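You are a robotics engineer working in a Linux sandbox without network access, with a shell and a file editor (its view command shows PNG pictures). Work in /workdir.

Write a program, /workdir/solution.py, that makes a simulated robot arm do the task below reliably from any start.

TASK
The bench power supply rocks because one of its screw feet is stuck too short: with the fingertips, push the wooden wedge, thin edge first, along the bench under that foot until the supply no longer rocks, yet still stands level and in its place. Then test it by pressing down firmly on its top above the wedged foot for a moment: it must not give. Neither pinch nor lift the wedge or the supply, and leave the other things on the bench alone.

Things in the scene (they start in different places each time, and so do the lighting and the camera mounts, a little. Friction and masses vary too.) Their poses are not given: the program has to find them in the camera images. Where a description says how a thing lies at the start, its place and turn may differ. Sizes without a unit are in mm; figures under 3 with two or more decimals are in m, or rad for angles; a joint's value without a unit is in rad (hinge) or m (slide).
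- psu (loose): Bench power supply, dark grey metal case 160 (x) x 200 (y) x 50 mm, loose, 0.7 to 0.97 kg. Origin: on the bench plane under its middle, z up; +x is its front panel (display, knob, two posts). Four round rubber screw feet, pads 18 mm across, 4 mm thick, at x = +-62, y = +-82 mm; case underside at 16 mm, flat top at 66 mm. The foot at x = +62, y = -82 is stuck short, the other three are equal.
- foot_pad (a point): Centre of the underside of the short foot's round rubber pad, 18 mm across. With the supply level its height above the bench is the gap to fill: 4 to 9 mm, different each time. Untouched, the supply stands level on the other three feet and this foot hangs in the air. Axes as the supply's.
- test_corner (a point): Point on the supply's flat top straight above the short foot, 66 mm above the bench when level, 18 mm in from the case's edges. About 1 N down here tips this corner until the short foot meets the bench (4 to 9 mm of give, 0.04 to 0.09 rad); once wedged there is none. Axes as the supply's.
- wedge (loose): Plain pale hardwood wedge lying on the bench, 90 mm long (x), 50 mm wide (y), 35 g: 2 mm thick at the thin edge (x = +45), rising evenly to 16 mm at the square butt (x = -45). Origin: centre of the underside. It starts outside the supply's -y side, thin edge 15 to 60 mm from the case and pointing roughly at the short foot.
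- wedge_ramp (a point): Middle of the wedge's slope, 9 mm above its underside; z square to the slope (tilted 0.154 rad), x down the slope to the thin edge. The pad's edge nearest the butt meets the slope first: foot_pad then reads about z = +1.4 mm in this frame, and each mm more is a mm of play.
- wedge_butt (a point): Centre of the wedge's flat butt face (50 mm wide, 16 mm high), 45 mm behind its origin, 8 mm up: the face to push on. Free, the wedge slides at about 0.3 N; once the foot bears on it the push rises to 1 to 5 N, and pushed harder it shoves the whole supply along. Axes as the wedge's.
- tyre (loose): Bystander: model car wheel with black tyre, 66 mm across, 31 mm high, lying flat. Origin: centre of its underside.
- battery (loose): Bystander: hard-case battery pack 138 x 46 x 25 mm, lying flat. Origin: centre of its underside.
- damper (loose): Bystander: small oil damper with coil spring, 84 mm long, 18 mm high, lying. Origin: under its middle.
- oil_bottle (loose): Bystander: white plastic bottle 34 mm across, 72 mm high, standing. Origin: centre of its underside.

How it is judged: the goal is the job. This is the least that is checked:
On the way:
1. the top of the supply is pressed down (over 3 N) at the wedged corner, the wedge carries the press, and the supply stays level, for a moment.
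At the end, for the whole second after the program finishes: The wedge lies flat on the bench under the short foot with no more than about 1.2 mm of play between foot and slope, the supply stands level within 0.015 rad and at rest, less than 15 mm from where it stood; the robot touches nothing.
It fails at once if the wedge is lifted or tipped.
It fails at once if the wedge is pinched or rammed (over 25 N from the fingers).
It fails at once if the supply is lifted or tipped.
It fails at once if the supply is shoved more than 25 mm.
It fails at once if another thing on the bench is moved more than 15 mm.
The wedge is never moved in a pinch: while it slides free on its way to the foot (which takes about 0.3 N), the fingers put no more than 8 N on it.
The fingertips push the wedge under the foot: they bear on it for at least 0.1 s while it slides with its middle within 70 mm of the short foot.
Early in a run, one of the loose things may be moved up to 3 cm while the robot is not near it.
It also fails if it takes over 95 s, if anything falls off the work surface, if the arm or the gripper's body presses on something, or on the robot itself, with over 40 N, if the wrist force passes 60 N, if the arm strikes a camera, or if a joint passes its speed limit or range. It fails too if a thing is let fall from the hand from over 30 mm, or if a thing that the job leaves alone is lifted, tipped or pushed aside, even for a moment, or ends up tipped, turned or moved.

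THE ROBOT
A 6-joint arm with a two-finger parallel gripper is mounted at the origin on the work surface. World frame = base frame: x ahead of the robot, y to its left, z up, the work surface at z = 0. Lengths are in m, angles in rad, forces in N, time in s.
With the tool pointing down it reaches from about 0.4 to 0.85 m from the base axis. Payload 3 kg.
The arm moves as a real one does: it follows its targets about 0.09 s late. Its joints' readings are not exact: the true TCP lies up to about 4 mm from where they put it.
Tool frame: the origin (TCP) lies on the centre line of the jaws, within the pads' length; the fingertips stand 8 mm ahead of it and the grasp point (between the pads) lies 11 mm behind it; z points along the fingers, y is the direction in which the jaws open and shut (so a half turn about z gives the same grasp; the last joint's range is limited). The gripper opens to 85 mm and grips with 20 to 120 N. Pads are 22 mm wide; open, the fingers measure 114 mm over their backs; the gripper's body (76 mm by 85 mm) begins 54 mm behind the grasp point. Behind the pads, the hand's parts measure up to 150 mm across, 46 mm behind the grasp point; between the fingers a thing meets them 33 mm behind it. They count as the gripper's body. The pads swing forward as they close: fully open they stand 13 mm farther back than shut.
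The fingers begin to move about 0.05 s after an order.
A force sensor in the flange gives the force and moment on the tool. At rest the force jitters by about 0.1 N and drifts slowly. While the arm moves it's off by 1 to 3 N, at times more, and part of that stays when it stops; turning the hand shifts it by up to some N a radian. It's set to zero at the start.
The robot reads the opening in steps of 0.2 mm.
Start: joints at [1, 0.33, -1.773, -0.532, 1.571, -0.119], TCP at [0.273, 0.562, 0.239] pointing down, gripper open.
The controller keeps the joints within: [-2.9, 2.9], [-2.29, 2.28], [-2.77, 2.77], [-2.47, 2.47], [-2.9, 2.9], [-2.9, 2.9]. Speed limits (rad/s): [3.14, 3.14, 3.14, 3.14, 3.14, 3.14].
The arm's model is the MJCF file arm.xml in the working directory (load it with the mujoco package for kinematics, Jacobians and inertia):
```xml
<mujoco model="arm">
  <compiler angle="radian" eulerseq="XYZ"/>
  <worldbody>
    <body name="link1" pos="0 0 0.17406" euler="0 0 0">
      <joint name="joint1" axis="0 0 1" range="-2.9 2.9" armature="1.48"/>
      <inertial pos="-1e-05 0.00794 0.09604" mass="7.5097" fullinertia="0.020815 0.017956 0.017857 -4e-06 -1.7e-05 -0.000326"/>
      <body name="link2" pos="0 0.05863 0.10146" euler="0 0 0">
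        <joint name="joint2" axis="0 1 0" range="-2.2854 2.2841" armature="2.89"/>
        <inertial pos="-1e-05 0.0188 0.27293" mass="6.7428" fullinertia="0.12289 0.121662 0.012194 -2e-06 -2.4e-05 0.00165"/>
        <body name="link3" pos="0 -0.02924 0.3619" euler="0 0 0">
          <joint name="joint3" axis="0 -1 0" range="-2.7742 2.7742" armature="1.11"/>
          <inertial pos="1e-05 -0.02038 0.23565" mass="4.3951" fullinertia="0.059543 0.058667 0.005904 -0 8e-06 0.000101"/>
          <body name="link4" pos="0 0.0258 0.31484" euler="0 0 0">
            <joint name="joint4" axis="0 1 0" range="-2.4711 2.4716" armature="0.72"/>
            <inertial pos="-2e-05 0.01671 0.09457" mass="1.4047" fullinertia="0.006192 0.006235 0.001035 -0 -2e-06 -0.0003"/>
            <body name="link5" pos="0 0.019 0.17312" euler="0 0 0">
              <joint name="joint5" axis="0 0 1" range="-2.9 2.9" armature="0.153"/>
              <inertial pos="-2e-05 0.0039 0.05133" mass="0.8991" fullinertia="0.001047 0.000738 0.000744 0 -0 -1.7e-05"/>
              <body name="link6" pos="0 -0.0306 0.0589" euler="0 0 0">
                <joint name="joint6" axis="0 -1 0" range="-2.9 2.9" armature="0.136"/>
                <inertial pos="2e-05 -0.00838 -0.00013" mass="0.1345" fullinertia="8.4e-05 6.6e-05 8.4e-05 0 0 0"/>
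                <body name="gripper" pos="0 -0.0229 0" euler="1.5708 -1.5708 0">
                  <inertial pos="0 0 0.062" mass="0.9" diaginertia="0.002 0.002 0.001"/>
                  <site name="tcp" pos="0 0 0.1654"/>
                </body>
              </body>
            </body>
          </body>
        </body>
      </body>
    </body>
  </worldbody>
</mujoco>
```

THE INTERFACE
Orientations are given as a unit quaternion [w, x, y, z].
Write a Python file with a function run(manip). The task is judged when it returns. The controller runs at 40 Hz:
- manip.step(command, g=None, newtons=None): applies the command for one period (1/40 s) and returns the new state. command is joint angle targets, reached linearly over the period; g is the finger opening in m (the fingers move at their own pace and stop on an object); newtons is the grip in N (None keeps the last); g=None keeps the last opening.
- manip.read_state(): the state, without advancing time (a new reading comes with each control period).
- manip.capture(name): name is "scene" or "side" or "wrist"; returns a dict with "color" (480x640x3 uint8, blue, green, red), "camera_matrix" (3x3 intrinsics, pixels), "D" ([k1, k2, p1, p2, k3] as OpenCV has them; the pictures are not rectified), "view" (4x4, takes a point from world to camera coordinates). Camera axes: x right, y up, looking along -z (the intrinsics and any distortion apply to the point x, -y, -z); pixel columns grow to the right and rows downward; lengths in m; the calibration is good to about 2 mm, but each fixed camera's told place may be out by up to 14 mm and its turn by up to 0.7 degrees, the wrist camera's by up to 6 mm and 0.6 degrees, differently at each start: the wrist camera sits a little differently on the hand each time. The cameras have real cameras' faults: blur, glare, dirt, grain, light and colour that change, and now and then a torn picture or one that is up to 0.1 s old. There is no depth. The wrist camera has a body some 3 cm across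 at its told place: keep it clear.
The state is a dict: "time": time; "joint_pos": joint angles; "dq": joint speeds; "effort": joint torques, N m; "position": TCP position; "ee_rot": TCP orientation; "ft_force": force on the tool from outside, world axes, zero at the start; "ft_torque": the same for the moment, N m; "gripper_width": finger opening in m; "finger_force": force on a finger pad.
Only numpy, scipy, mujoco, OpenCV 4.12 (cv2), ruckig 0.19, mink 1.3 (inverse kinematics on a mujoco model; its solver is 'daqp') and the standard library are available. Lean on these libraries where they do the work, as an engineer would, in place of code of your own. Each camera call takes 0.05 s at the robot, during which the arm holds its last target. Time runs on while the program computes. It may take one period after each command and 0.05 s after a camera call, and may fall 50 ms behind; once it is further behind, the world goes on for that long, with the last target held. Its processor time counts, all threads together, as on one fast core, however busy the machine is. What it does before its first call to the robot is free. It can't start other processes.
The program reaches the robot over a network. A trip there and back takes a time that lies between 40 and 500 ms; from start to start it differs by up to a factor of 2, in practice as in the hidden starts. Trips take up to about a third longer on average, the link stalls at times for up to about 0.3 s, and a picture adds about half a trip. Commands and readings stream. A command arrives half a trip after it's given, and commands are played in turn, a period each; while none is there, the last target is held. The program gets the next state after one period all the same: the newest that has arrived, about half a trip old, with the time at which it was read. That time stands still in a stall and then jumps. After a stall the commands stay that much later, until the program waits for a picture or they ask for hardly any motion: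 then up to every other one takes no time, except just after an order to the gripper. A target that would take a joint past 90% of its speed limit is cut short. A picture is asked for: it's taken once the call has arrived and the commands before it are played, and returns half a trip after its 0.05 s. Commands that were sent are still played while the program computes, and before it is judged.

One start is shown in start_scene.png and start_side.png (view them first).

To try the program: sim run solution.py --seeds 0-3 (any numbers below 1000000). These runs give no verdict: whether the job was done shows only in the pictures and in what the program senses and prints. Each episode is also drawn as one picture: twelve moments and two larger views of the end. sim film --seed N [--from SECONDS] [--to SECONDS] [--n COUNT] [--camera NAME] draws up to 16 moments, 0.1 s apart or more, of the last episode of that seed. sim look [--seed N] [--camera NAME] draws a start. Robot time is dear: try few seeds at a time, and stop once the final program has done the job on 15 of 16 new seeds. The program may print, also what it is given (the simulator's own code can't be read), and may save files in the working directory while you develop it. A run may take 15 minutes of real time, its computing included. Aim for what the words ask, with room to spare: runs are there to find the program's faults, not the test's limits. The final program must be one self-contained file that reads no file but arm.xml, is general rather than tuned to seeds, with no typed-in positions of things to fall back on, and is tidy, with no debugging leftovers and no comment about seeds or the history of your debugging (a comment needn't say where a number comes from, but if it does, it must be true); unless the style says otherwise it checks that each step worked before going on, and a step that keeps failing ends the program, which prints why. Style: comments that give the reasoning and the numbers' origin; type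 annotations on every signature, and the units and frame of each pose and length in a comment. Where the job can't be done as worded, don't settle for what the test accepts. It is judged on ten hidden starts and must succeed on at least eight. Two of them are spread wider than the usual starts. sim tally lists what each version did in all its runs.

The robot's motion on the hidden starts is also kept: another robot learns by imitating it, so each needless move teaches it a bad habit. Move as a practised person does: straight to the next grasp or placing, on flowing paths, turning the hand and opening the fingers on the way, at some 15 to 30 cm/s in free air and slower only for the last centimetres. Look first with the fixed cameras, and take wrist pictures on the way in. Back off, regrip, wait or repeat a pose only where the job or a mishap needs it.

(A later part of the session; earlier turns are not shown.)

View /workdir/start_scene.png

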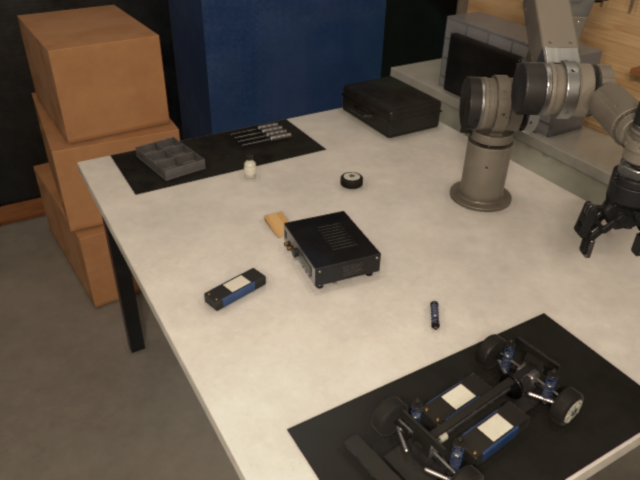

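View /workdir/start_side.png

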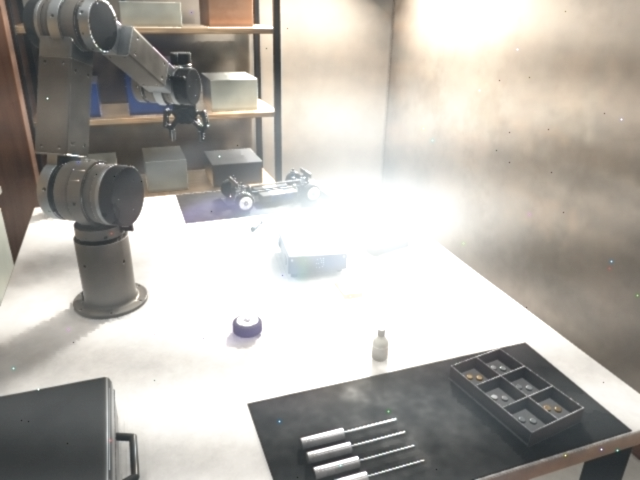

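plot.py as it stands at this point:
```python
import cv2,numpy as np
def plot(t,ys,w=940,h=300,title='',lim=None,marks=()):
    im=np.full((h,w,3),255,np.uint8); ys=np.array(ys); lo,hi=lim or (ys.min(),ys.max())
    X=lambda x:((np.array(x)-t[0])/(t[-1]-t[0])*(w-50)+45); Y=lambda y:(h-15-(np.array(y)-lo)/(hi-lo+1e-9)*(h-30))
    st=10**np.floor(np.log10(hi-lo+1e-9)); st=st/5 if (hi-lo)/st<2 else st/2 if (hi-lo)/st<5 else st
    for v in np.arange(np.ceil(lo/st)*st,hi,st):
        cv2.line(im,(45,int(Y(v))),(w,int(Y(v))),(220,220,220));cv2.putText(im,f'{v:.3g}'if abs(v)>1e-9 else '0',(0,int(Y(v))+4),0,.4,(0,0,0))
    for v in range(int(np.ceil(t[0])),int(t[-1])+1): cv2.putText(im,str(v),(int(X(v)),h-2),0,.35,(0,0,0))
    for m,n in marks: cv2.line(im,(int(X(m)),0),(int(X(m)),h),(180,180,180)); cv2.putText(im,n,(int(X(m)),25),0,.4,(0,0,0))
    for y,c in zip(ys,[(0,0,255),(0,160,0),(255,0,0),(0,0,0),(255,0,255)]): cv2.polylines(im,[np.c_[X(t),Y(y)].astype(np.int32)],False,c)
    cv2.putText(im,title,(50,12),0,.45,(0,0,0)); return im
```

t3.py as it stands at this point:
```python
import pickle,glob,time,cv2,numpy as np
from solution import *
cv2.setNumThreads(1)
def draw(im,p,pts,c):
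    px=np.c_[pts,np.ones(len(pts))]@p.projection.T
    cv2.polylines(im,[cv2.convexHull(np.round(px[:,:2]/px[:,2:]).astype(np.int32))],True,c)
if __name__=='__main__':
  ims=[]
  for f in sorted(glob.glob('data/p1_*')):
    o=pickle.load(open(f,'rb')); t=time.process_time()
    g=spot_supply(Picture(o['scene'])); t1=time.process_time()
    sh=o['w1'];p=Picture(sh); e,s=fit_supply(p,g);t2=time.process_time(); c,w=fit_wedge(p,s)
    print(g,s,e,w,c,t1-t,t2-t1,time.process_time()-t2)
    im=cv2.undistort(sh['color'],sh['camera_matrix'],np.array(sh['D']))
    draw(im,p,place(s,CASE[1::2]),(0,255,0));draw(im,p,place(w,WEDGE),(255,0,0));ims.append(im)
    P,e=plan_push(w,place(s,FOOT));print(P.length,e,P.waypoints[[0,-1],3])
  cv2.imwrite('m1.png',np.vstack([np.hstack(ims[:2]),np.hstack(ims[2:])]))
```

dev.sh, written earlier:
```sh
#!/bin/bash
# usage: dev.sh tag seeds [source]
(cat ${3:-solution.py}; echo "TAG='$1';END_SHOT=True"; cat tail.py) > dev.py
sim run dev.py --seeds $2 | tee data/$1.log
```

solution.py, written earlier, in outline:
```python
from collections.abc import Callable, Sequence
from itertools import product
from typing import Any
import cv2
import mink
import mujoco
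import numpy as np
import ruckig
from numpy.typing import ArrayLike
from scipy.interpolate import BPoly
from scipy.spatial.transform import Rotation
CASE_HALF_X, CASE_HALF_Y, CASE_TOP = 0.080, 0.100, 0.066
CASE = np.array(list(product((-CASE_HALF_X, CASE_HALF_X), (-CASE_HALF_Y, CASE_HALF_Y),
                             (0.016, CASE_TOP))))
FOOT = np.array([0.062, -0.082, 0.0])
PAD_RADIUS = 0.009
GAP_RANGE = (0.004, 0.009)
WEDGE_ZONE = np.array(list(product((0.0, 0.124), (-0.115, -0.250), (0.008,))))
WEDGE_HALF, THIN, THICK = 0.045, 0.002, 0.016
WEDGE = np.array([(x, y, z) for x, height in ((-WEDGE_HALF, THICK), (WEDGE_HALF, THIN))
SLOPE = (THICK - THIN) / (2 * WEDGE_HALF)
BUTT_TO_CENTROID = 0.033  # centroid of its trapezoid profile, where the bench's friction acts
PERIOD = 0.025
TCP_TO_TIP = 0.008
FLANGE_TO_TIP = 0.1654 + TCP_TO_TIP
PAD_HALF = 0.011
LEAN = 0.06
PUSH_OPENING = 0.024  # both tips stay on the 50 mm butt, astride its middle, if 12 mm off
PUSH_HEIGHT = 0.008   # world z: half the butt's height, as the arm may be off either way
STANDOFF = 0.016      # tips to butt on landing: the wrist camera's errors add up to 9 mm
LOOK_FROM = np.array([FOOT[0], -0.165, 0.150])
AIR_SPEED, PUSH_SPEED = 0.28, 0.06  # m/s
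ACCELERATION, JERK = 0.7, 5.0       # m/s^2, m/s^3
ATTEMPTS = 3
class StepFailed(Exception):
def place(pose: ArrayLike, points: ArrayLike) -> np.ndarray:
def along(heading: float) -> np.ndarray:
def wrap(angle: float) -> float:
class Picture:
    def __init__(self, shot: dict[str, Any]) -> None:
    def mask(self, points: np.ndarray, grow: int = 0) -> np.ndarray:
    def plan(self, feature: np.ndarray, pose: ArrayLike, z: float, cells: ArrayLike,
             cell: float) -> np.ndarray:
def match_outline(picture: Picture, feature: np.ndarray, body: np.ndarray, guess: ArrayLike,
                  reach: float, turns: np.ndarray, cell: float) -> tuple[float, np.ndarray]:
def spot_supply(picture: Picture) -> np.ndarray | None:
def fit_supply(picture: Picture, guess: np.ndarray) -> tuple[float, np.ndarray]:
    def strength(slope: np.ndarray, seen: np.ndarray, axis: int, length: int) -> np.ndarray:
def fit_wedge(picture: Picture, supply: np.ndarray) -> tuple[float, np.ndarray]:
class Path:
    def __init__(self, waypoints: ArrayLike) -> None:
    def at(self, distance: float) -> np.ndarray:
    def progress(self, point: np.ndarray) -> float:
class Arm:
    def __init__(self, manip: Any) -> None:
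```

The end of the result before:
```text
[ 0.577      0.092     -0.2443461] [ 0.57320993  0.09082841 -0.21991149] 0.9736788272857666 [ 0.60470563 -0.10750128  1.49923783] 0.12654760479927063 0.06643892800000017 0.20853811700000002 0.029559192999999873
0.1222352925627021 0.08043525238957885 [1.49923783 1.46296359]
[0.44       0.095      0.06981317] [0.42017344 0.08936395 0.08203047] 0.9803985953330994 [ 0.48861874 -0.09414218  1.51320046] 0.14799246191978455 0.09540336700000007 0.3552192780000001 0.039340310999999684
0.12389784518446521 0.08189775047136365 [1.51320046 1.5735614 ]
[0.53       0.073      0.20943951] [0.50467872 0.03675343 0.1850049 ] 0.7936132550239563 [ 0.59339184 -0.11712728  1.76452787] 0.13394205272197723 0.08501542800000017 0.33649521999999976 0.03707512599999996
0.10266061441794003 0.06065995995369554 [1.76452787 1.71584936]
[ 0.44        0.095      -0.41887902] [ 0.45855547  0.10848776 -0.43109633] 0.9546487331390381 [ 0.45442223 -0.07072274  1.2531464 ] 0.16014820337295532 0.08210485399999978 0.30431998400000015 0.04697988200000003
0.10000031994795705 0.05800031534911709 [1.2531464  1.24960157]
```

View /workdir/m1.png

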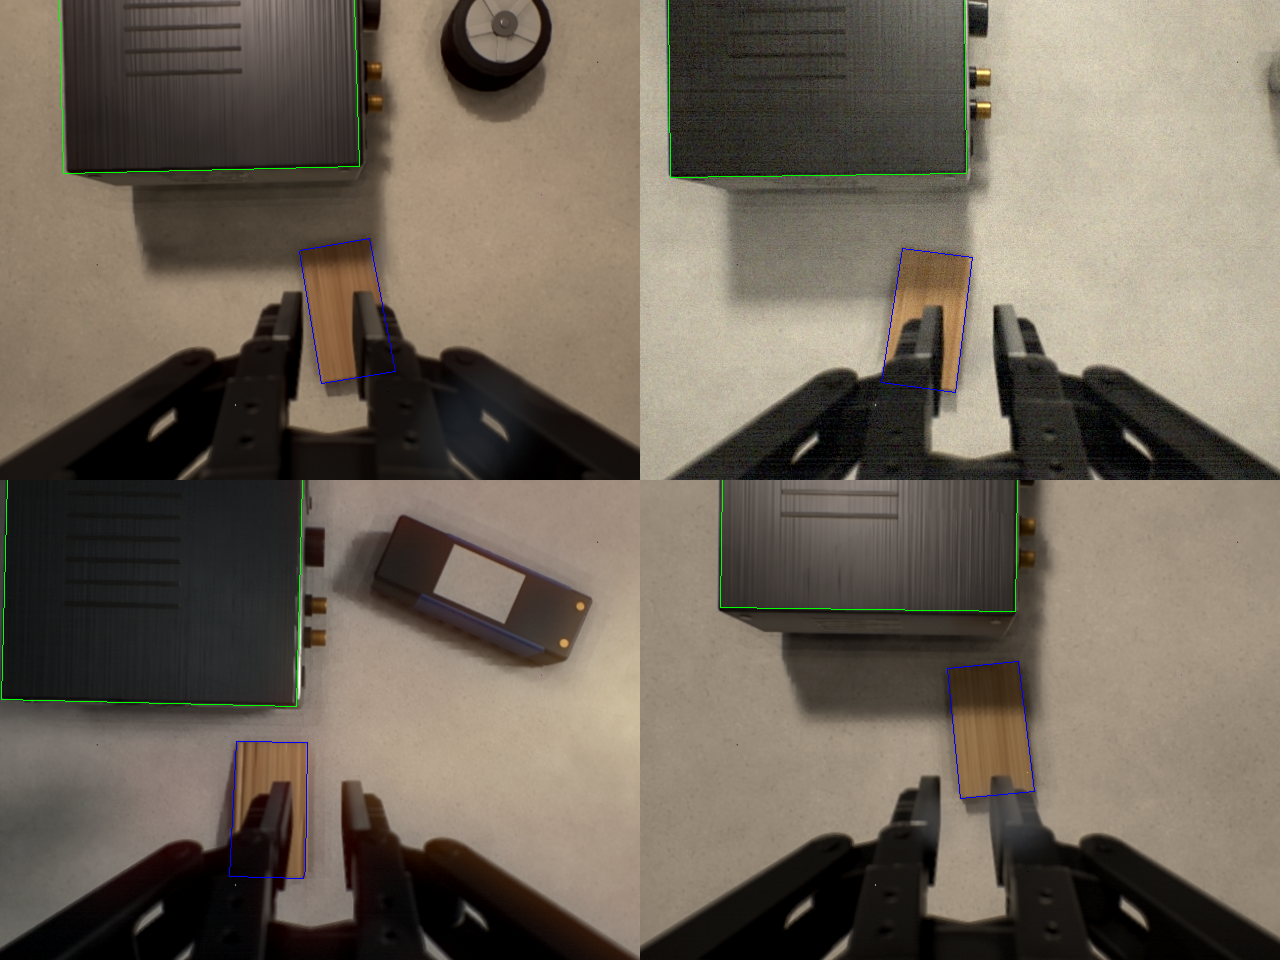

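```bash
cd /workdir; cat > an.py <<'E'
import pickle,glob,sys,re,cv2,numpy as np
from plot import plot
from solution import *
from t3 import draw
tag=sys.argv[1]; log=open(f'data/{tag}.log').read()
runs=re.findall(r'seed (\d+): .*?(data/\S+pkl)',log,re.S)
if len(sys.argv)>2: runs=[r for r in runs if r[0] in sys.argv[2].split(',')]
rows=[];ims=[]
for seed,f in runs:
    r=pickle.load(open(f,'rb'));S=r['steps']
    R=Rotation.from_quat([s[2]['ee_rot'] for s in S],scalar_first=True)
    tip=np.array([s[2]['position'] for s in S])+R.apply([0,0,.008]); W=np.array([s[1] for s in S]); t=np.array([s[2]['time'] for s in S])
    fp=-R.inv().apply([s[2]['ft_torque'] for s in S])[:,1]/FLANGE_TO_TIP; F=np.array([s[2]['ft_force'] for s in S]); N=[s[0] for s in S]
    i=[k for k,n in enumerate(N) if n.startswith('push.feel')]
    row=[]
    if i:
        a=slice(i[0],min(i[-1]+45,len(S))); s=(tip[a]-W[i[0],:3])@along(W[i[-1],3])*1000
        row.append(plot(t[a],[fp[a]-np.median(fp[i]),(tip[a,2]-.008)*1000,s/25],w=640,h=260,lim=(-2,6),title=f'{seed} push N, dz mm, s/25',marks=[(t[i[-1]],'stop')]))
    i=[k for k,n in enumerate(N) if n.startswith('press.feel')]
    if i:
        a=slice(i[0],len(S)); 
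        row.append(plot(t[a],[F[a,2]-np.median(F[i,2]),(tip[a,2]-.066)*1000,(W[a,2]-.066)*1000,fp[a]-np.median(fp[i])],w=640,h=260,lim=(-6,22),title='press N, z, zcmd',marks=[(t[i[-1]],'stop')]))
    v=np.linalg.norm(np.diff(W[:,:3],axis=0),axis=1)/.025
    row.append(plot(t[1:],[v],w=640,h=260,title='speed'))
    while len(row)<3: row.append(row[-1]*0)
    rows.append(np.hstack(row))
    g=spot_supply(Picture(r['shots'][0][1]))
    for n,sh,k in r['shots']:
        if n=='wrist' and g is not None:
            p=Picture(sh); e,s=fit_supply(p,g); c,w=fit_wedge(p,s)
            im=cv2.undistort(sh['color'],sh['camera_matrix'],np.array(sh['D']))
            draw(im,p,place(s,CASE[1::2]),(0,255,0));draw(im,p,place(w,WEDGE),(255,0,0));cv2.putText(im,seed,(5,470),0,1,(0,255,255),2);ims.append(im)
cv2.imwrite('m2.png',np.vstack(rows))
while len(ims)%3: ims.append(ims[0]*0)
cv2.imwrite('m1.png',np.vstack([np.hstack(ims[i:i+3]) for i in range(0,len(ims),3)]))
E
./dev.sh a 2-3; python an.py a
```

View /workdir/m2.png

View /workdir/m1.png

```text
seed 2: ran (24.13 s, 0.12 s of it while the program computed)
  peaks (forces smoothed over 0.04 s; joint_speed as a share of its limit): {'wrist_N': 10.53, 'joint_speed': 0.26}
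  printed:
    look: edges 0.97 contrast 0.15 [0.565  0.135  0.1047] [0.5508 0.0883 0.1047] [ 0.6373 -0.1001  1.6057]
    push free 0.08575042567987738 length 0.13155056675315818
    push True 0.11515054892477553 0.11775055254979137
    press True 0.0671561776827885 0.06655045346127243
    data/a_13580837.pkl
seed 3: ran (21.19 s, 0.08 s of it while the program computed)
  peaks (forces smoothed over 0.04 s; joint_speed as a share of its limit): {'wrist_N': 8.39, 'joint_speed': 0.23}
  printed:
    look: edges 0.99 contrast 0.14 [ 0.547   0.11   -0.0698] [ 0.5324  0.1002 -0.082 ] [ 0.5775 -0.0893  1.5499]
    push free 0.07417101255465715 length 0.12017126963385849
    push True 0.08297109952959363 0.08577113489097231
    press True 0.06706868906026614 0.0665856716008228
    data/a_13578291.pkl
seed 2 drawn, picture: /workdir/pics/film_7_2.png
seed 3 drawn, picture: /workdir/pics/film_7_3.png
2 run
```

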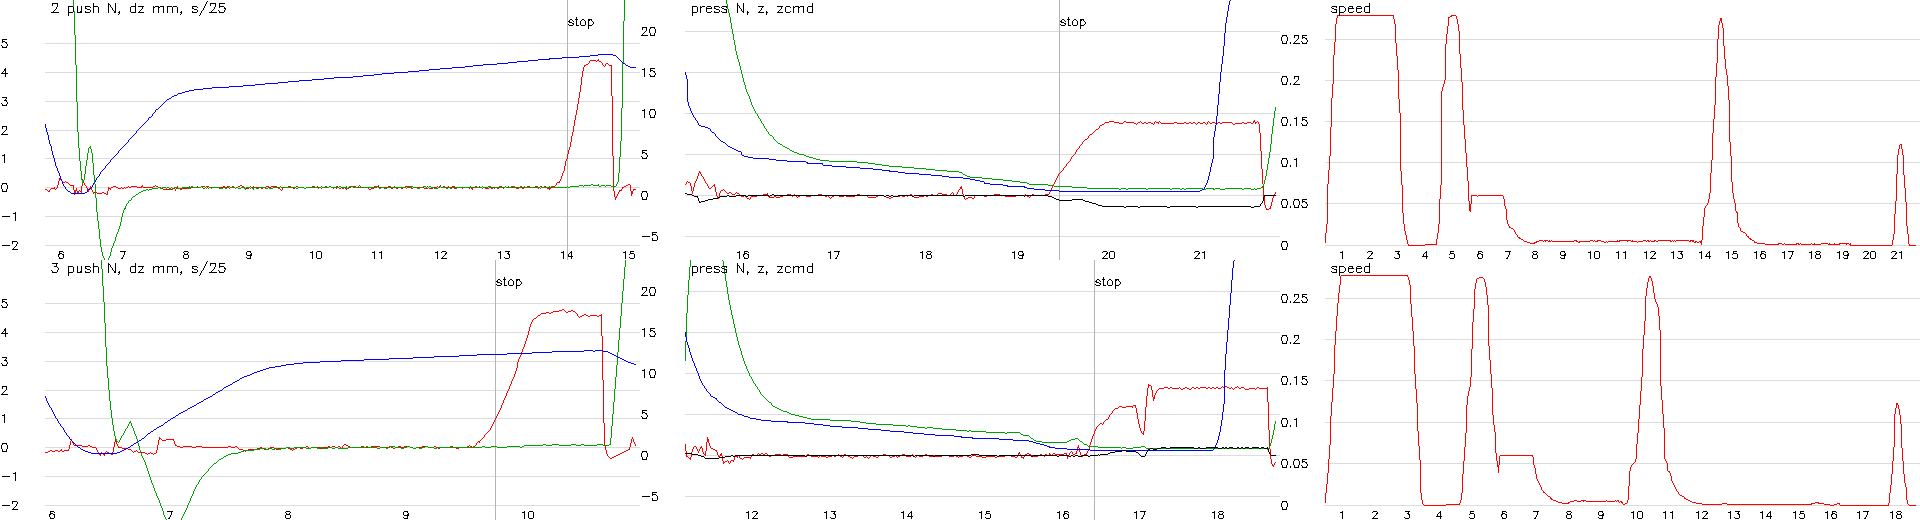

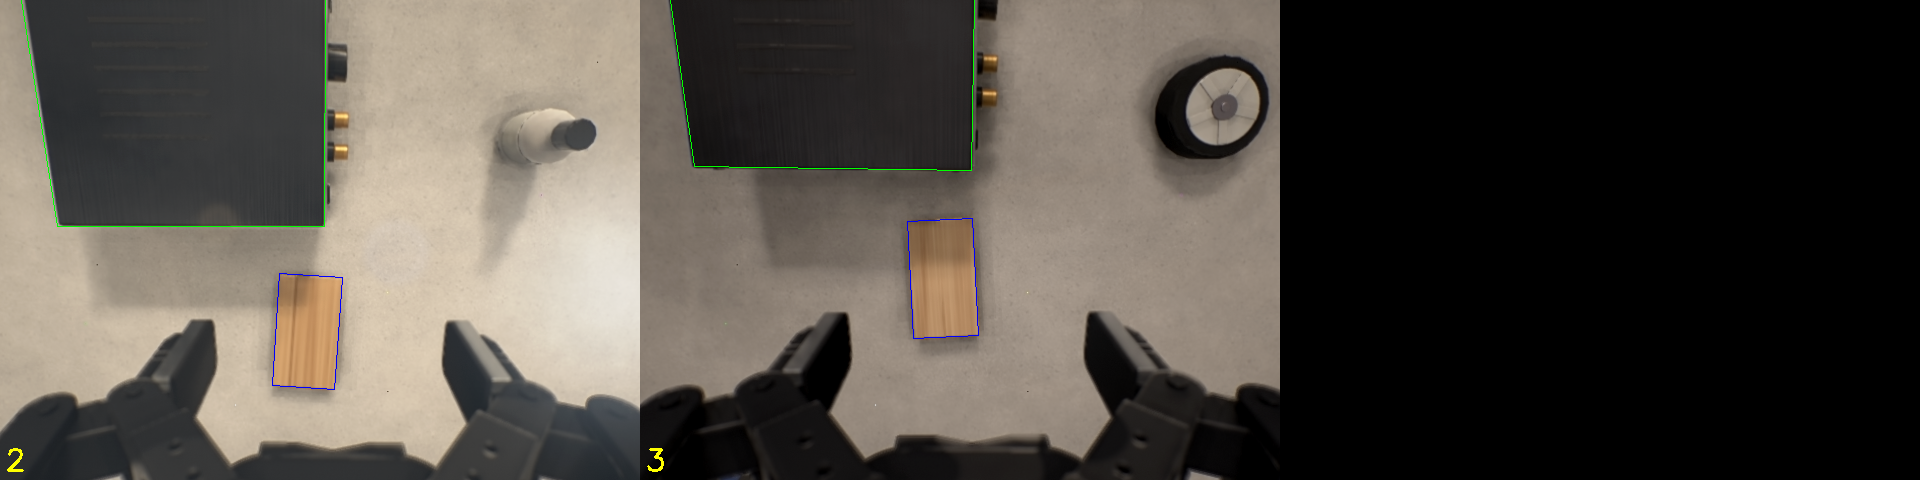

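View /workdir/pics/film_7_2.png

```bash
cd /workdir; sim film --seed 2 --from 5.5 --to 23 --n 12 --camera wrist
```

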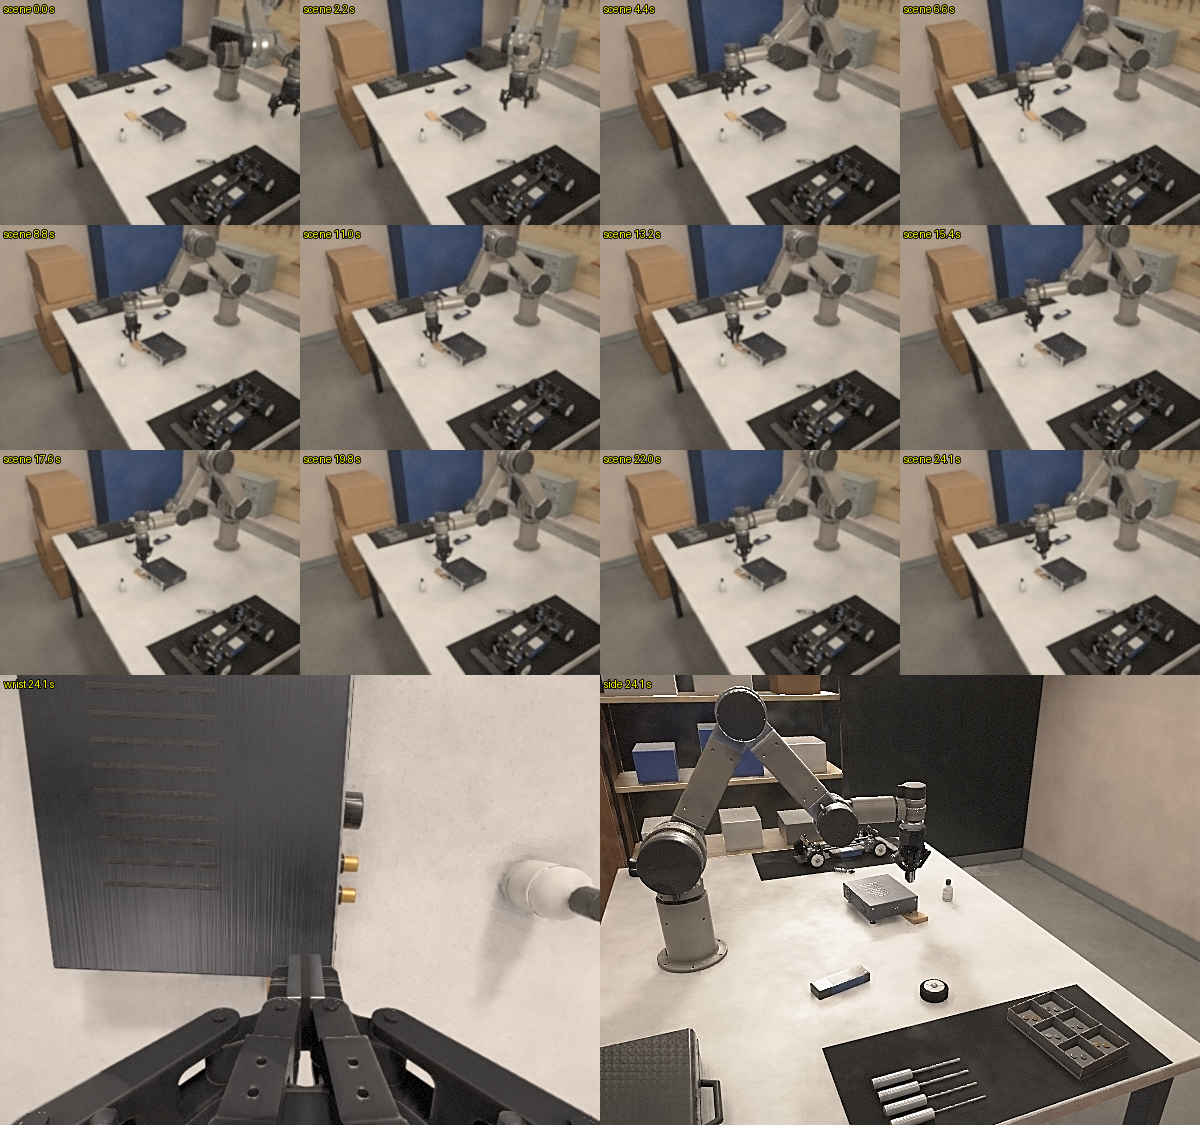

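```text
picture: /workdir/pics/part_0_2.png
```

View /workdir/pics/part_0_2.png

```bash
cd /workdir; cat > t4.py <<'E'
import pickle,sys,numpy as np
from solution import *
np.set_printoptions(precision=3,suppress=True,linewidth=200)
S=pickle.load(open(sys.argv[1],'rb'))['steps'];a,b=map(float,sys.argv[2:4])
for n,w,s,q in S[::int(sys.argv[4])]:
    if a<s['time']<b:
        R=Rotation.from_quat(s['ee_rot'],scalar_first=True);tip=s['position']+R.apply([0,0,.008])
        print(n,round(s['time'],2),w[:3]*1000,tip*1000,s['ft_force'],R.inv().apply(s['ft_torque'])/.1734,(q-s['joint_pos'])*1000,s['gripper_width'])
E
python t4.py data/a_13578291.pkl 15.5 17.5 2;python t4.py data/a_13580837.pkl 19 20.3 2; python t4.py data/a_13580837.pkl 4.5 7.3 4
```

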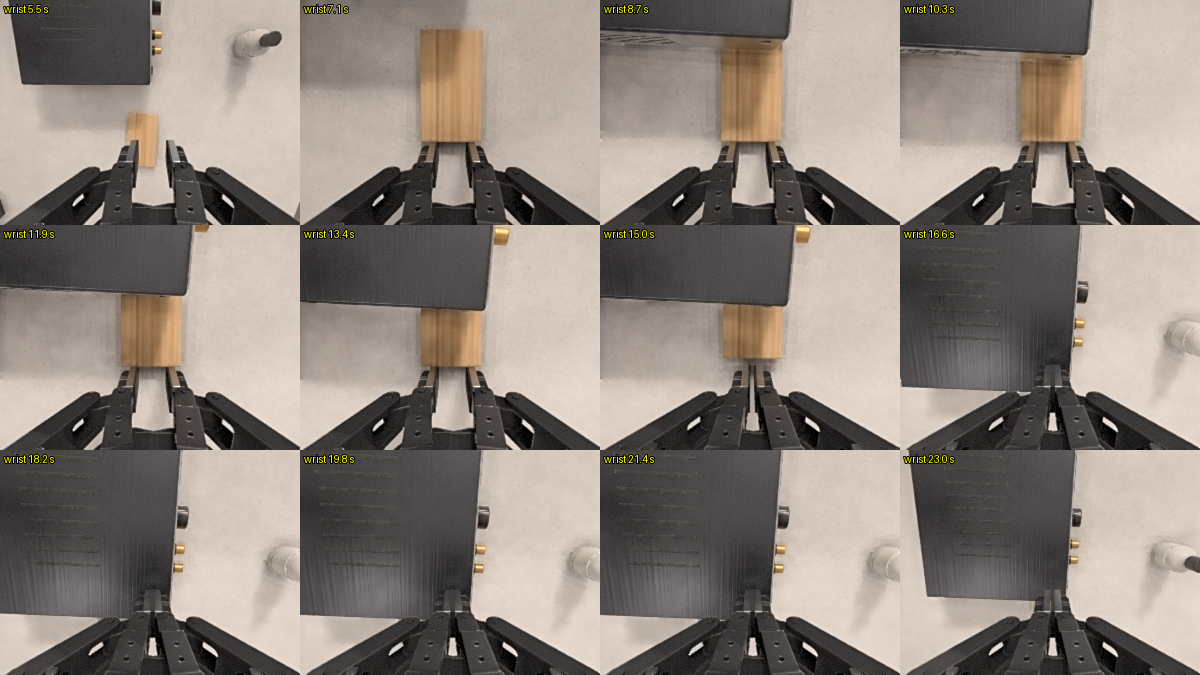

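```text
press.feel 15.54 [588.528  24.315  67.883] [589.029  24.454  68.793] [-0.506  0.162  0.324] [ 0.044 -0.272 -0.044] [ 0.     1.418 -0.86  -1.088 -0.852 -0.003] 0.0
press.feel 15.59 [588.528  24.315  67.853] [588.621  24.502  68.497] [-0.994  0.206 -0.406] [ 0.126 -0.26  -0.031] [ 0.015  1.506  0.016 -1.035 -0.903 -0.003] 0.0
press.feel 15.64 [588.528  24.315  67.793] [588.514  24.522  68.425] [-0.714  0.489  0.171] [ 0.087 -0.2   -0.07 ] [-0.008  1.672  0.276 -1.077 -0.88   0.007] 0.0
press.feel 15.69 [588.528  24.315  67.722] [588.43   24.557  68.079] [-0.382  0.368 -0.079] [ 0.082 -0.174 -0.044] [-0.044  1.176  0.235 -1.086 -0.903  0.005] 0.0
press.feel 15.74 [588.528  24.315  67.607] [588.318  24.549  67.797] [-0.086  0.363 -0.177] [ 0.041 -0.203 -0.03 ] [-0.018  1.037  0.243 -1.44  -0.879 -0.013] 0.0
press.feel 15.78 [588.528  24.315  67.474] [588.29   24.533  67.711] [-0.118  0.284 -0.051] [ 0.03  -0.229 -0.013] [-0.003  1.255  0.203 -1.847 -0.835 -0.021] 0.0
press.feel 15.83 [588.528  24.315  67.35 ] [588.271  24.529  67.65 ] [-0.115  0.09  -0.054] [ 0.033 -0.229  0.002] [ 0.017  1.486  0.187 -2.186 -0.861  0.014] 0.0
press.feel 15.88 [588.528  24.315  67.231] [588.256  24.551  67.595] [-0.276  0.188  0.022] [-0.03  -0.238 -0.042] [-0.016  1.716  0.15  -2.545 -0.866 -0.005] 0.0
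press.feel 15.93 [588.528  24.315  67.126] [588.267  24.57   67.616] [-0.247  0.199  0.033] [ 0.02  -0.253 -0.046] [-0.045  2.033  0.122 -2.846 -0.878  0.009] 0.0
press.feel 15.93 [588.528  24.315  67.046] [588.236  24.547  67.584] [-0.456  0.181  0.242] [-0.01  -0.251 -0.03 ] [-0.004  2.239  0.154 -3.108 -0.868 -0.004] 0.0
press.feel 15.98 [588.528  24.315  66.971] [588.233  24.56   67.574] [-0.235  0.034  0.151] [ 0.023 -0.207 -0.026] [-0.023  2.431  0.131 -3.345 -0.873 -0.018] 0.0
press.feel 16.03 [588.528  24.315  66.912] [588.249  24.579  67.576] [-0.358  0.232  0.11 ] [ 0.03  -0.186 -0.019] [-0.055  2.563  0.101 -3.461 -0.883 -0.044] 0.0
press.feel 16.08 [588.528  24.315  66.858] [588.264  24.522  67.606] [-0.265  0.26   0.042] [ 0.041 -0.191 -0.026] [ 0.023  2.765  0.067 -3.661 -0.843 -0.019] 0.0
press.feel 16.17 [588.528  24.315  66.817] [588.337  24.566  67.671] [-0.405  0.27  -0.367] [ 0.075 -0.243 -0.023] [-0.044  2.843  0.079 -3.381 -0.897 -0.015] 0.0
press.feel 16.22 [588.528  24.315  66.805] [588.604  24.517  67.964] [-0.236  0.145  0.481] [-0.039 -0.241 -0.019] [-0.014  2.915  0.107 -2.202 -0.885 -0.001] 0.0
press.feel 16.27 [588.528  24.315  66.805] [588.698  24.51   68.052] [-0.464  0.232  0.143] [ 0.054 -0.237 -0.03 ] [-0.006  2.909  0.061 -1.886 -0.919  0.012] 0.0
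press.feel 16.32 [588.528  24.315  66.805] [588.63   24.515  67.766] [-0.398  0.149  0.08 ] [-0.048 -0.176 -0.025] [-0.022  2.317  0.077 -1.602 -0.871 -0.01 ] 0.0
press.feel 16.38 [588.528  24.315  66.784] [588.533  24.502  67.416] [-0.56  -0.057  0.099] [ 0.013 -0.29  -0.015] [ 0.007  1.705  0.059 -1.51  -0.842 -0.029] 0.0
press.feel 16.43 [588.528  24.315  66.718] [588.489  24.508  67.181] [-0.874  0.241  0.518] [ 0.091 -0.176  0.011] [ 0.002  1.358  0.085 -1.329 -0.834  0.024] 0.0
press.feel 16.48 [588.528  24.315  66.628] [588.568  24.544  67.125] [-1.311  0.165  2.146] [ 0.956 -0.261  0.026] [-0.052  1.264  0.003 -1.076 -0.893  0.016] -0.0
press.hold 16.53 [588.528  24.315  66.586] [588.571  24.521  67.064] [-2.423  0.212  3.36 ] [ 2.029 -0.275  0.065] [-0.024  1.18   0.062 -0.851 -0.861  0.034] -0.0
press.hold 16.57 [588.528  24.315  66.586] [588.579  24.509  67.025] [-2.663  0.142  3.658] [ 2.348 -0.293  0.057] [-0.006  1.066  0.032 -0.783 -0.859 -0.021] -0.0
press.hold 16.62 [588.528  24.315  66.586] [588.59   24.52   67.025] [-2.677  0.124  3.768] [ 2.283 -0.323  0.054] [-0.019  1.04   0.015 -0.745 -0.882  0.016] -0.0
press.hold 16.67 [588.528  24.315  66.586] [588.59   24.516  67.013] [-2.52   0.081  4.327] [ 2.175 -0.415  0.026] [-0.018  1.006  0.027 -0.691 -0.865  0.004] -0.0
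press.hold 16.72 [588.528  24.315  66.586] [588.565  24.516  66.972] [-2.155 -0.194  4.955] [ 1.765 -0.565  0.04 ] [-0.004  0.957  0.049 -0.709 -0.887  0.03 ] -0.0
press.hold 16.73 [588.528  24.315  66.586] [588.576  24.493  66.963] [-2.151 -0.227  5.008] [ 1.669 -0.615  0.029] [ 0.024  0.914  0.015 -0.696 -0.867  0.002] -0.0
press.hold 16.77 [588.528  24.315  66.586] [588.565  24.512  66.941] [-1.807 -0.379  5.686] [ 1.366 -0.71   0.021] [-0.009  0.882  0.023 -0.694 -0.859  0.031] -0.0
press.hold 16.82 [588.528  24.315  66.586] [588.586  24.513  66.968] [-1.818 -0.467  5.877] [ 1.265 -0.797  0.018] [-0.006  0.898  0.01  -0.646 -0.881 -0.009] -0.0
press.hold 16.88 [588.528  24.315  66.586] [588.574  24.504  66.961] [-1.808 -0.445  5.77 ] [ 1.244 -0.817  0.041] [-0.026  0.91   0.01  -0.698 -0.785 -0.   ] -0.0
press.hold 16.97 [588.528  24.315  66.586] [588.551  24.498  66.925] [-1.868 -0.534  5.871] [ 1.227 -0.763  0.001] [ 0.007  0.865  0.054 -0.67  -0.834 -0.007] -0.0
press.hold 17.02 [588.528  24.315  66.586] [588.564  24.492  66.941] [-1.868 -0.333  6.054] [ 1.217 -0.765  0.023] [ 0.012  0.882  0.029 -0.683 -0.827  0.006] -0.0
press.hold 17.08 [588.528  24.315  66.586] [588.677  24.484  67.058] [-3.133  0.434  3.506] [ 2.92  -0.324  0.068] [ 0.006  0.875  0.049 -0.13  -0.829  0.005] -0.0
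press.hold 17.13 [588.528  24.315  66.586] [588.732  24.49   67.103] [-2.866  0.356  2.504] [ 2.38  -0.11   0.043] [ 0.001  0.859  0.016  0.051 -0.866 -0.031] -0.0
press.hold 17.18 [588.528  24.315  66.586] [588.693  24.505  66.93 ] [-1.425  0.013  6.598] [ 1.062 -0.503 -0.005] [-0.006  0.507 -0.011  0.139 -0.897  0.01 ] 0.0
press.hold 17.24 [588.528  24.315  66.586] [588.671  24.478  66.846] [-0.881 -0.857  8.386] [ 0.183 -1.088 -0.02 ] [ 0.029  0.336  0.01   0.245 -0.861  0.009] 0.0
press.hold 17.29 [588.528  24.315  66.586] [588.761  24.465  66.861] [-2.996 -0.459  7.443] [ 2.827 -1.023  0.051] [ 0.029  0.128 -0.006  0.806 -0.847  0.004] -0.0
press.hold 17.34 [588.528  24.315  66.586] [588.755  24.497  66.855] [-2.771 -0.467  8.111] [ 2.514 -1.143  0.016] [-0.029  0.119  0.007  0.825 -0.832  0.017] -0.0
press.hold 17.38 [588.528  24.315  66.586] [588.755  24.482  66.845] [-2.673 -0.599  8.111] [ 2.481 -1.17   0.047] [-0.002  0.096  0.004  0.835 -0.835  0.025] -0.0
press.hold 17.41 [588.528  24.315  66.586] [588.747  24.493  66.856] [-2.789 -0.578  8.226] [ 2.435 -1.187  0.069] [-0.023  0.142  0.018  0.791 -0.826 -0.02 ] -0.0
press.hold 17.46 [588.528  24.315  66.586] [588.756  24.485  66.852] [-2.8   -0.569  8.135] [ 2.441 -1.139  0.069] [-0.004  0.122 -0.016  0.767 -0.844 -0.011] -0.0
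press.feel 19.16 [619.415  24.07   67.083] [619.114  24.295  67.553] [0.137 1.551 0.109] [ 0.061 -0.252 -0.133] [-0.009  1.792  0.509 -1.921 -0.829  0.023] 0.0
press.feel 19.16 [619.415  24.07   67.002] [619.114  24.295  67.553] [0.137 1.551 0.109] [ 0.061 -0.252 -0.133] [-0.009  1.996  0.493 -2.14  -0.829  0.023] 0.0
press.feel 19.19 [619.415  24.07   66.934] [619.121  24.318  67.477] [0.274 1.431 0.118] [ 0.038 -0.323 -0.125] [-0.042  1.965  0.456 -2.161 -0.844 -0.005] 0.0
press.feel 19.24 [619.415  24.07   66.857] [619.131  24.314  67.376] [0.171 1.238 0.342] [-0.011 -0.3   -0.142] [-0.035  1.884  0.461 -2.036 -0.849  0.018] 0.0
press.feel 19.29 [619.415  24.07   66.776] [619.136  24.298  67.31 ] [0.259 1.385 0.184] [-0.029 -0.299 -0.16 ] [-0.011  1.919  0.426 -2.124 -0.847 -0.018] 0.0
press.feel 19.37 [619.415  24.07   66.704] [619.14   24.286  67.311] [0.289 1.281 0.228] [ 0.059 -0.324 -0.135] [ 0.006  2.09   0.422 -2.273 -0.84   0.014] 0.0
press.feel 19.42 [619.415  24.07   66.643] [619.138  24.29   67.269] [0.145 1.454 0.259] [ 0.113 -0.242 -0.143] [-0.005  2.139  0.419 -2.33  -0.826  0.021] 0.0
press.feel 19.52 [619.415  24.07   66.585] [619.202  24.266  67.163] [-1.033  1.575  2.429] [ 1.631  0.125 -0.061] [ 0.029  1.873  0.404 -1.847 -0.842  0.001] -0.0
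press.hold 19.57 [619.415  24.07   66.55 ] [619.233  24.311  67.146] [-1.982  1.719  3.219] [ 2.402  0.321 -0.074] [-0.05   1.837  0.393 -1.694 -0.841 -0.04 ] -0.0
press.hold 19.61 [619.415  24.07   66.55 ] [619.265  24.299  67.124] [-2.185  1.54   3.75 ] [ 2.623  0.308 -0.032] [-0.034  1.714  0.357 -1.524 -0.847 -0.053] -0.0
press.hold 19.66 [619.415  24.07   66.55 ] [619.277  24.303  67.077] [-2.325  1.481  4.487] [2.973 0.262 0.018] [-0.048  1.568  0.354 -1.343 -0.832  0.025] -0.0
press.hold 19.71 [619.415  24.07   66.55 ] [619.297  24.271  67.025] [-2.851  1.134  5.354] [3.408 0.23  0.017] [ 0.002  1.392  0.361 -1.084 -0.835 -0.019] -0.0
press.hold 19.75 [619.415  24.07   66.55 ] [619.299  24.27   66.985] [-3.157  1.159  5.962] [ 3.718  0.158 -0.019] [-0.01   1.279  0.401 -0.884 -0.8   -0.004] -0.0
press.hold 19.77 [619.415  24.07   66.55 ] [619.326  24.267  66.972] [-3.209  1.156  6.359] [4.005 0.166 0.006] [-0.005  1.185  0.381 -0.725 -0.809  0.031] -0.0
press.hold 19.82 [619.415  24.07   66.55 ] [619.362  24.276  66.959] [-3.602  1.326  6.969] [4.38  0.382 0.001] [-0.025  1.065  0.374 -0.471 -0.815 -0.008] -0.0
press.hold 19.88 [619.415  24.07   66.55 ] [619.388  24.251  66.917] [-4.045  1.524  7.562] [4.787 0.589 0.032] [ 0.025  0.901  0.369 -0.228 -0.849  0.009] -0.0
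press.hold 19.92 [619.415  24.07   66.55 ] [619.407  24.278  66.891] [-4.384  1.448  7.979] [5.102 0.678 0.057] [-0.032  0.787  0.365 -0.04  -0.825 -0.009] -0.0
press.hold 19.97 [619.415  24.07   66.55 ] [619.424  24.239  66.839] [-4.665  1.576  8.34 ] [5.48  0.842 0.061] [ 0.022  0.623  0.355  0.157 -0.806  0.015] -0.0
press.hold 20.02 [619.415  24.07   66.55 ] [619.461  24.253  66.847] [-5.041  1.608  8.884] [5.826 0.968 0.026] [-0.011  0.557  0.328  0.324 -0.797 -0.001] -0.0
press.hold 20.12 [619.415  24.07   66.55 ] [619.473  24.272  66.844] [-5.038  1.606  9.197] [6.07  1.01  0.074] [-0.023  0.515  0.35   0.458 -0.853 -0.028] -0.0
press.hold 20.17 [619.415  24.07   66.55 ] [619.457  24.251  66.831] [-5.208  1.381  9.095] [6.054 1.064 0.08 ] [-0.01   0.514  0.381  0.462 -0.785 -0.027] -0.0
press.hold 20.23 [619.415  24.07   66.55 ] [619.459  24.244  66.82 ] [-5.062  1.81   8.942] [6.066 1.083 0.066] [ 0.018  0.483  0.384  0.497 -0.833 -0.036] -0.0
press.hold 20.27 [619.415  24.07   66.55 ] [619.457  24.236  66.815] [-5.127  1.578  9.037] [6.056 1.083 0.107] [ 0.034  0.478  0.386  0.495 -0.842  0.008] -0.0
push.glide 4.57 [643.905 -22.709 149.958] [643.849 -22.489 150.004] [0.494 1.281 0.417] [ 0.005 -0.29  -0.144] [-0.342  0.222  0.14  -0.129  0.052 -0.19 ] 0.085426
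push.glide 4.67 [643.849 -25.133 148.857] [643.849 -22.517 149.955] [0.591 1.292 0.466] [-0.036 -0.251 -0.07 ] [-4.023  2.305 -0.568 -2.785 -0.036 -3.881] 0.085426
push.glide 4.73 [643.66  -33.273 145.085] [643.886 -22.528 150.01 ] [0.625 1.361 0.623] [-0.023 -0.288 -0.104] [-16.548   9.99   -2.631 -11.691  -0.209 -16.295] 0.085426
push.glide 4.73 [643.329 -47.574 138.152] [643.886 -22.528 150.01 ] [0.625 1.361 0.623] [-0.023 -0.288 -0.104] [-38.46   24.725  -5.221 -27.789  -0.593 -37.732] 0.085426
push.glide 4.92 [642.863 -67.712 127.623] [643.897 -22.505 149.994] [0.642 1.267 0.455] [-0.025 -0.243 -0.083] [-69.143  48.413  -6.84  -51.443  -1.161 -66.888] 0.085426
push.glide 5.08 [642.321 -91.191 113.934] [643.919 -22.511 150.016] [0.564 1.393 0.423] [-0.02  -0.28  -0.087] [-104.492   81.106   -5.588  -81.033   -1.856  -99.038] 0.082038
push.glide 5.16 [ 641.786 -114.305   98.426] [643.914 -22.504 150.007] [0.382 1.333 0.532] [-0.034 -0.302 -0.114] [-138.848  119.764   -0.734 -113.233   -2.525 -128.049] 0.070906
push.glide 5.21 [ 641.278 -136.032   81.034] [643.903 -22.595 149.988] [0.472 1.361 0.403] [-0.016 -0.164 -0.132] [-170.527  164.162    7.367 -148.269   -3.097 -151.675] 0.063888
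push.glide 5.33 [ 640.809 -155.422   61.341] [644.355 -26.535 148.71 ] [0.592 2.084 0.112] [-0.026 -0.055 -0.101] [-192.567  211.145   18.147 -182.556   -3.523 -162.441] 0.046464
push.glide 5.42 [ 640.432 -169.413   41.113] [645.111 -36.087 145.302] [-0.033  2.797  0.381] [ 0.002 -0.037 -0.145] [-198.091  253.608   28.857 -212.654   -3.686 -154.265] 0.030976
push.glide 5.53 [ 640.18  -175.755   24.185] [645.912 -53.441 138.002] [-0.844  2.135  0.753] [-0.048 -0.091 -0.116] [-180.933  277.351   35.706 -228.618   -3.582 -124.723] 0.023958
push.glide 5.67 [ 640.014 -175.804   13.054] [645.535 -82.642 122.221] [ 0.84   0.921 -0.615] [-0.019 -0.241 -0.15 ] [-136.962  266.868   37.076 -219.108   -3.346  -74.891] 0.023958
push.glide 5.76 [ 639.889 -172.919    8.437] [ 643.736 -103.776  107.405] [1.422 0.038 1.194] [-0.083 -0.357 -0.118] [-100.821  243.877   34.618 -203.54    -3.115  -39.642] 0.023958
push.feel 5.86 [ 639.703 -167.58     8.   ] [ 640.588 -125.296   88.352] [-0.728 -0.67  -0.059] [ 0.22  -0.316 -0.111] [ -60.28   201.161   27.631 -175.767   -2.966   -5.687] 0.023958
push.feel 5.93 [ 639.493 -161.584    8.   ] [ 639.866 -140.804   74.338] [-0.441 -0.94  -0.804] [ 0.013 -0.399 -0.081] [ -29.029  163.733   14.545 -153.556   -2.786   18.636] 0.023958
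push.feel 6.03 [ 639.403 -155.6      8.   ] [ 639.33  -159.155   54.448] [-0.972  0.883  1.523] [ 0.064 -0.754 -0.084] [   6.016  110.495   -2.453 -118.276   -2.603   38.283] 0.023958
push.feel 6.16 [ 640.471 -149.699    8.   ] [ 638.602 -172.874   30.545] [ 0.455  0.752 -0.195] [-0.034 -0.629 -0.104] [ 35.081  49.801 -13.931 -68.582  -3.167  19.327] 0.023958
push.feel 6.26 [ 640.983 -143.722    8.   ] [ 638.157 -175.886   16.275] [ 0.219 -0.832 -0.446] [ 0.072 -0.53  -0.094] [ 48.556  13.892 -20.405 -38.513  -3.49    4.716] 0.023958
push.feel 6.36 [ 641.091 -137.724    8.   ] [ 638.171 -175.833    9.12 ] [-0.269  1.213 -0.755] [ 0.021 -0.334 -0.066] [ 57.275  -5.509 -25.087 -21.724  -3.714 -14.27 ] 0.023958
push.feel 6.46 [ 640.911 -131.727    8.   ] [ 639.572 -174.761    8.667] [-0.     0.509  0.597] [-0.009 -0.522 -0.065] [ 63.575 -11.256 -30.438 -16.066  -3.763 -25.683] 0.023958
push.feel 6.56 [ 640.526 -125.74     8.   ] [ 641.269 -169.067    9.096] [ 1.263  0.13  -0.094] [-0.126 -0.351 -0.05 ] [ 62.637 -13.406 -34.176 -14.133  -2.321 -34.469] 0.023958
push.feel 6.65 [ 639.998 -119.763    8.   ] [ 639.979 -161.663    6.943] [-0.002  0.268 -0.964] [-0.008 -0.239 -0.032] [ 61.341 -15.631 -32.473 -14.244  -2.086 -39.828] 0.023958
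push.feel 6.75 [ 639.367 -113.796    8.   ] [ 639.676 -154.18     5.448] [ 1.296  1.161 -0.042] [-0.026 -0.234 -0.044] [ 59.077 -17.851 -34.426 -17.632  -1.293 -32.931] 0.023958
push.feel 6.88 [ 638.664 -107.838    8.   ] [ 640.504 -145.853    5.855] [0.766 0.467 1.1  ] [ 0.013 -0.442 -0.085] [ 54.873 -17.378 -37.602 -22.416  -0.376  -4.198] 0.023958
push.feel 6.92 [ 637.91  -101.885    8.   ] [ 640.66  -142.66     6.207] [0.719 0.562 0.768] [ 0.006 -0.471 -0.072] [ 58.583 -17.892 -42.402 -27.324   0.019   8.119] 0.023958
push.feel 7.03 [637.174 -96.342   8.   ] [ 640.801 -136.468    6.866] [ 0.561  1.25  -0.269] [-0.014 -0.452 -0.084] [ 57.391 -16.699 -43.77  -30.016   0.432  21.865] 0.023958
push.feel 7.08 [636.629 -92.346   8.   ] [ 640.891 -133.479    7.26 ] [ 0.554  0.75  -0.489] [ 0.045 -0.452 -0.04 ] [ 58.721 -16.588 -45.511 -31.418   0.602  28.648] 0.023958
push.feel 7.16 [636.238 -89.525   8.   ] [ 640.676 -128.438    7.559] [0.756 0.67  0.393] [-0.021 -0.438 -0.082] [ 55.523 -15.219 -43.644 -30.83    0.752  33.254] 0.023958
```

```bash
cd /workdir; cat > probe2.py <<'E'
import numpy as np,pickle
def run(manip):
    out=[]
    for i in range(50):
        n='wrist' if i%2 and i<24 or i>=24 else 'scene'
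        out.append((n,manip.capture(n)['color'],manip.read_state()['time']))
    pickle.dump(out,open('data/tear.pkl','wb'))
E
sim run probe2.py --seeds 1; python - <<'E'
import pickle,numpy as np,cv2
O=pickle.load(open('data/tear.pkl','rb'))
for cam in('scene','wrist'):
    I=[cv2.GaussianBlur(o[1],(0,0),1).astype(np.float32).mean(2) for o in O if o[0]==cam];T=[o[2] for o in O if o[0]==cam]
    I=[i/i.mean() for i in I];m=np.median(I,0)
    print(cam,[(round(t,1),int((abs(i-m)>.25).sum())) for i,t in zip(I,T)])
from solution import *
class Fake:
    def read_state(s): return dict(joint_pos=[1,.33,-1.773,-.532,1.571,-.119],position=np.array([.273,.562,.239]),ee_rot=[0,.8475,.5308,0])
    def step(s,q,**k): return s.read_state()
for x,y,z,h in[(.36,-.1,.009,.9),(.33,-.15,.009,.9),(.3,-.15,.009,.9),(.38,-.1,.15,.9),(.35,-.1,.15,.9),(.32,-.1,.15,.9),(.85,0,.009,2.5),(.88,0,.15,2.5),(.6,-.2,.009,2.5)]:
    a=Arm(Fake());a.glide([[.5,.3,.2],[x,y,z]],h);print(x,y,z,h,a.joints.q.round(2),np.abs(a.task.compute_error(a.joints)).max().round(4))
E
```

```text
seed 1: ran (44.58 s, 0.06 s of it while the program computed)
  peaks (forces smoothed over 0.04 s; joint_speed as a share of its limit): {'wrist_N': 0.03, 'joint_speed': 0.0}
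1 run
scene [(0.6, 0), (2.1, 0), (3.9, 0), (5.6, 0), (7.4, 0), (9.1, 0), (10.8, 0), (12.5, 0), (14.3, 0), (16.0, 0), (17.7, 0), (19.5, 0)]
wrist [(1.3, 0), (2.9, 0), (4.7, 0), (6.6, 0), (8.2, 0), (9.9, 0), (11.6, 0), (13.3, 0), (15.1, 0), (16.8, 0), (18.6, 0), (20.3, 0), (21.3, 0), (22.3, 0), (23.1, 0), (24.0, 0), (24.9, 0), (25.7, 0), (26.5, 0), (27.5, 0), (28.3, 0), (29.0, 0), (30.0, 0), (30.8, 0), (31.7, 0), (32.5, 0), (33.4, 0), (34.2, 0), (35.0, 0), (36.0, 0), (36.8, 0), (37.7, 0), (38.6, 0), (39.4, 0), (40.3, 0), (41.3, 0), (42.1, 0), (42.9, 0)]
0.36 -0.1 0.009 0.9 [-0.51  0.85 -2.76 -2.06  1.63 -1.41] 0.0
0.33 -0.15 0.009 0.9 [-0.67  0.85 -2.77 -2.04  1.63 -1.57] 0.0071
0.3 -0.15 0.009 0.9 [-0.71  0.82 -2.77 -1.98  1.62 -1.61] 0.043
0.38 -0.1 0.15 0.9 [-0.48 -0.07 -2.63 -1.    1.63 -1.38] 0.0
0.35 -0.1 0.15 0.9 [-0.52 -0.17 -2.7  -0.97  1.63 -1.42] 0.0
0.32 -0.1 0.15 0.9 [-0.57 -0.3  -2.77 -0.91  1.63 -1.47] 0.0
0.85 0 0.009 2.5 [-0.1   1.26 -0.78 -0.41  1.6  -2.6 ] 0.0
0.88 0 0.15 2.5 [-0.09  1.23 -0.36  0.03  1.6  -2.59] 0.0
0.6 -0.2 0.009 2.5 [-0.43  0.81 -1.84 -1.02  1.57 -2.9 ] 0.0329
```

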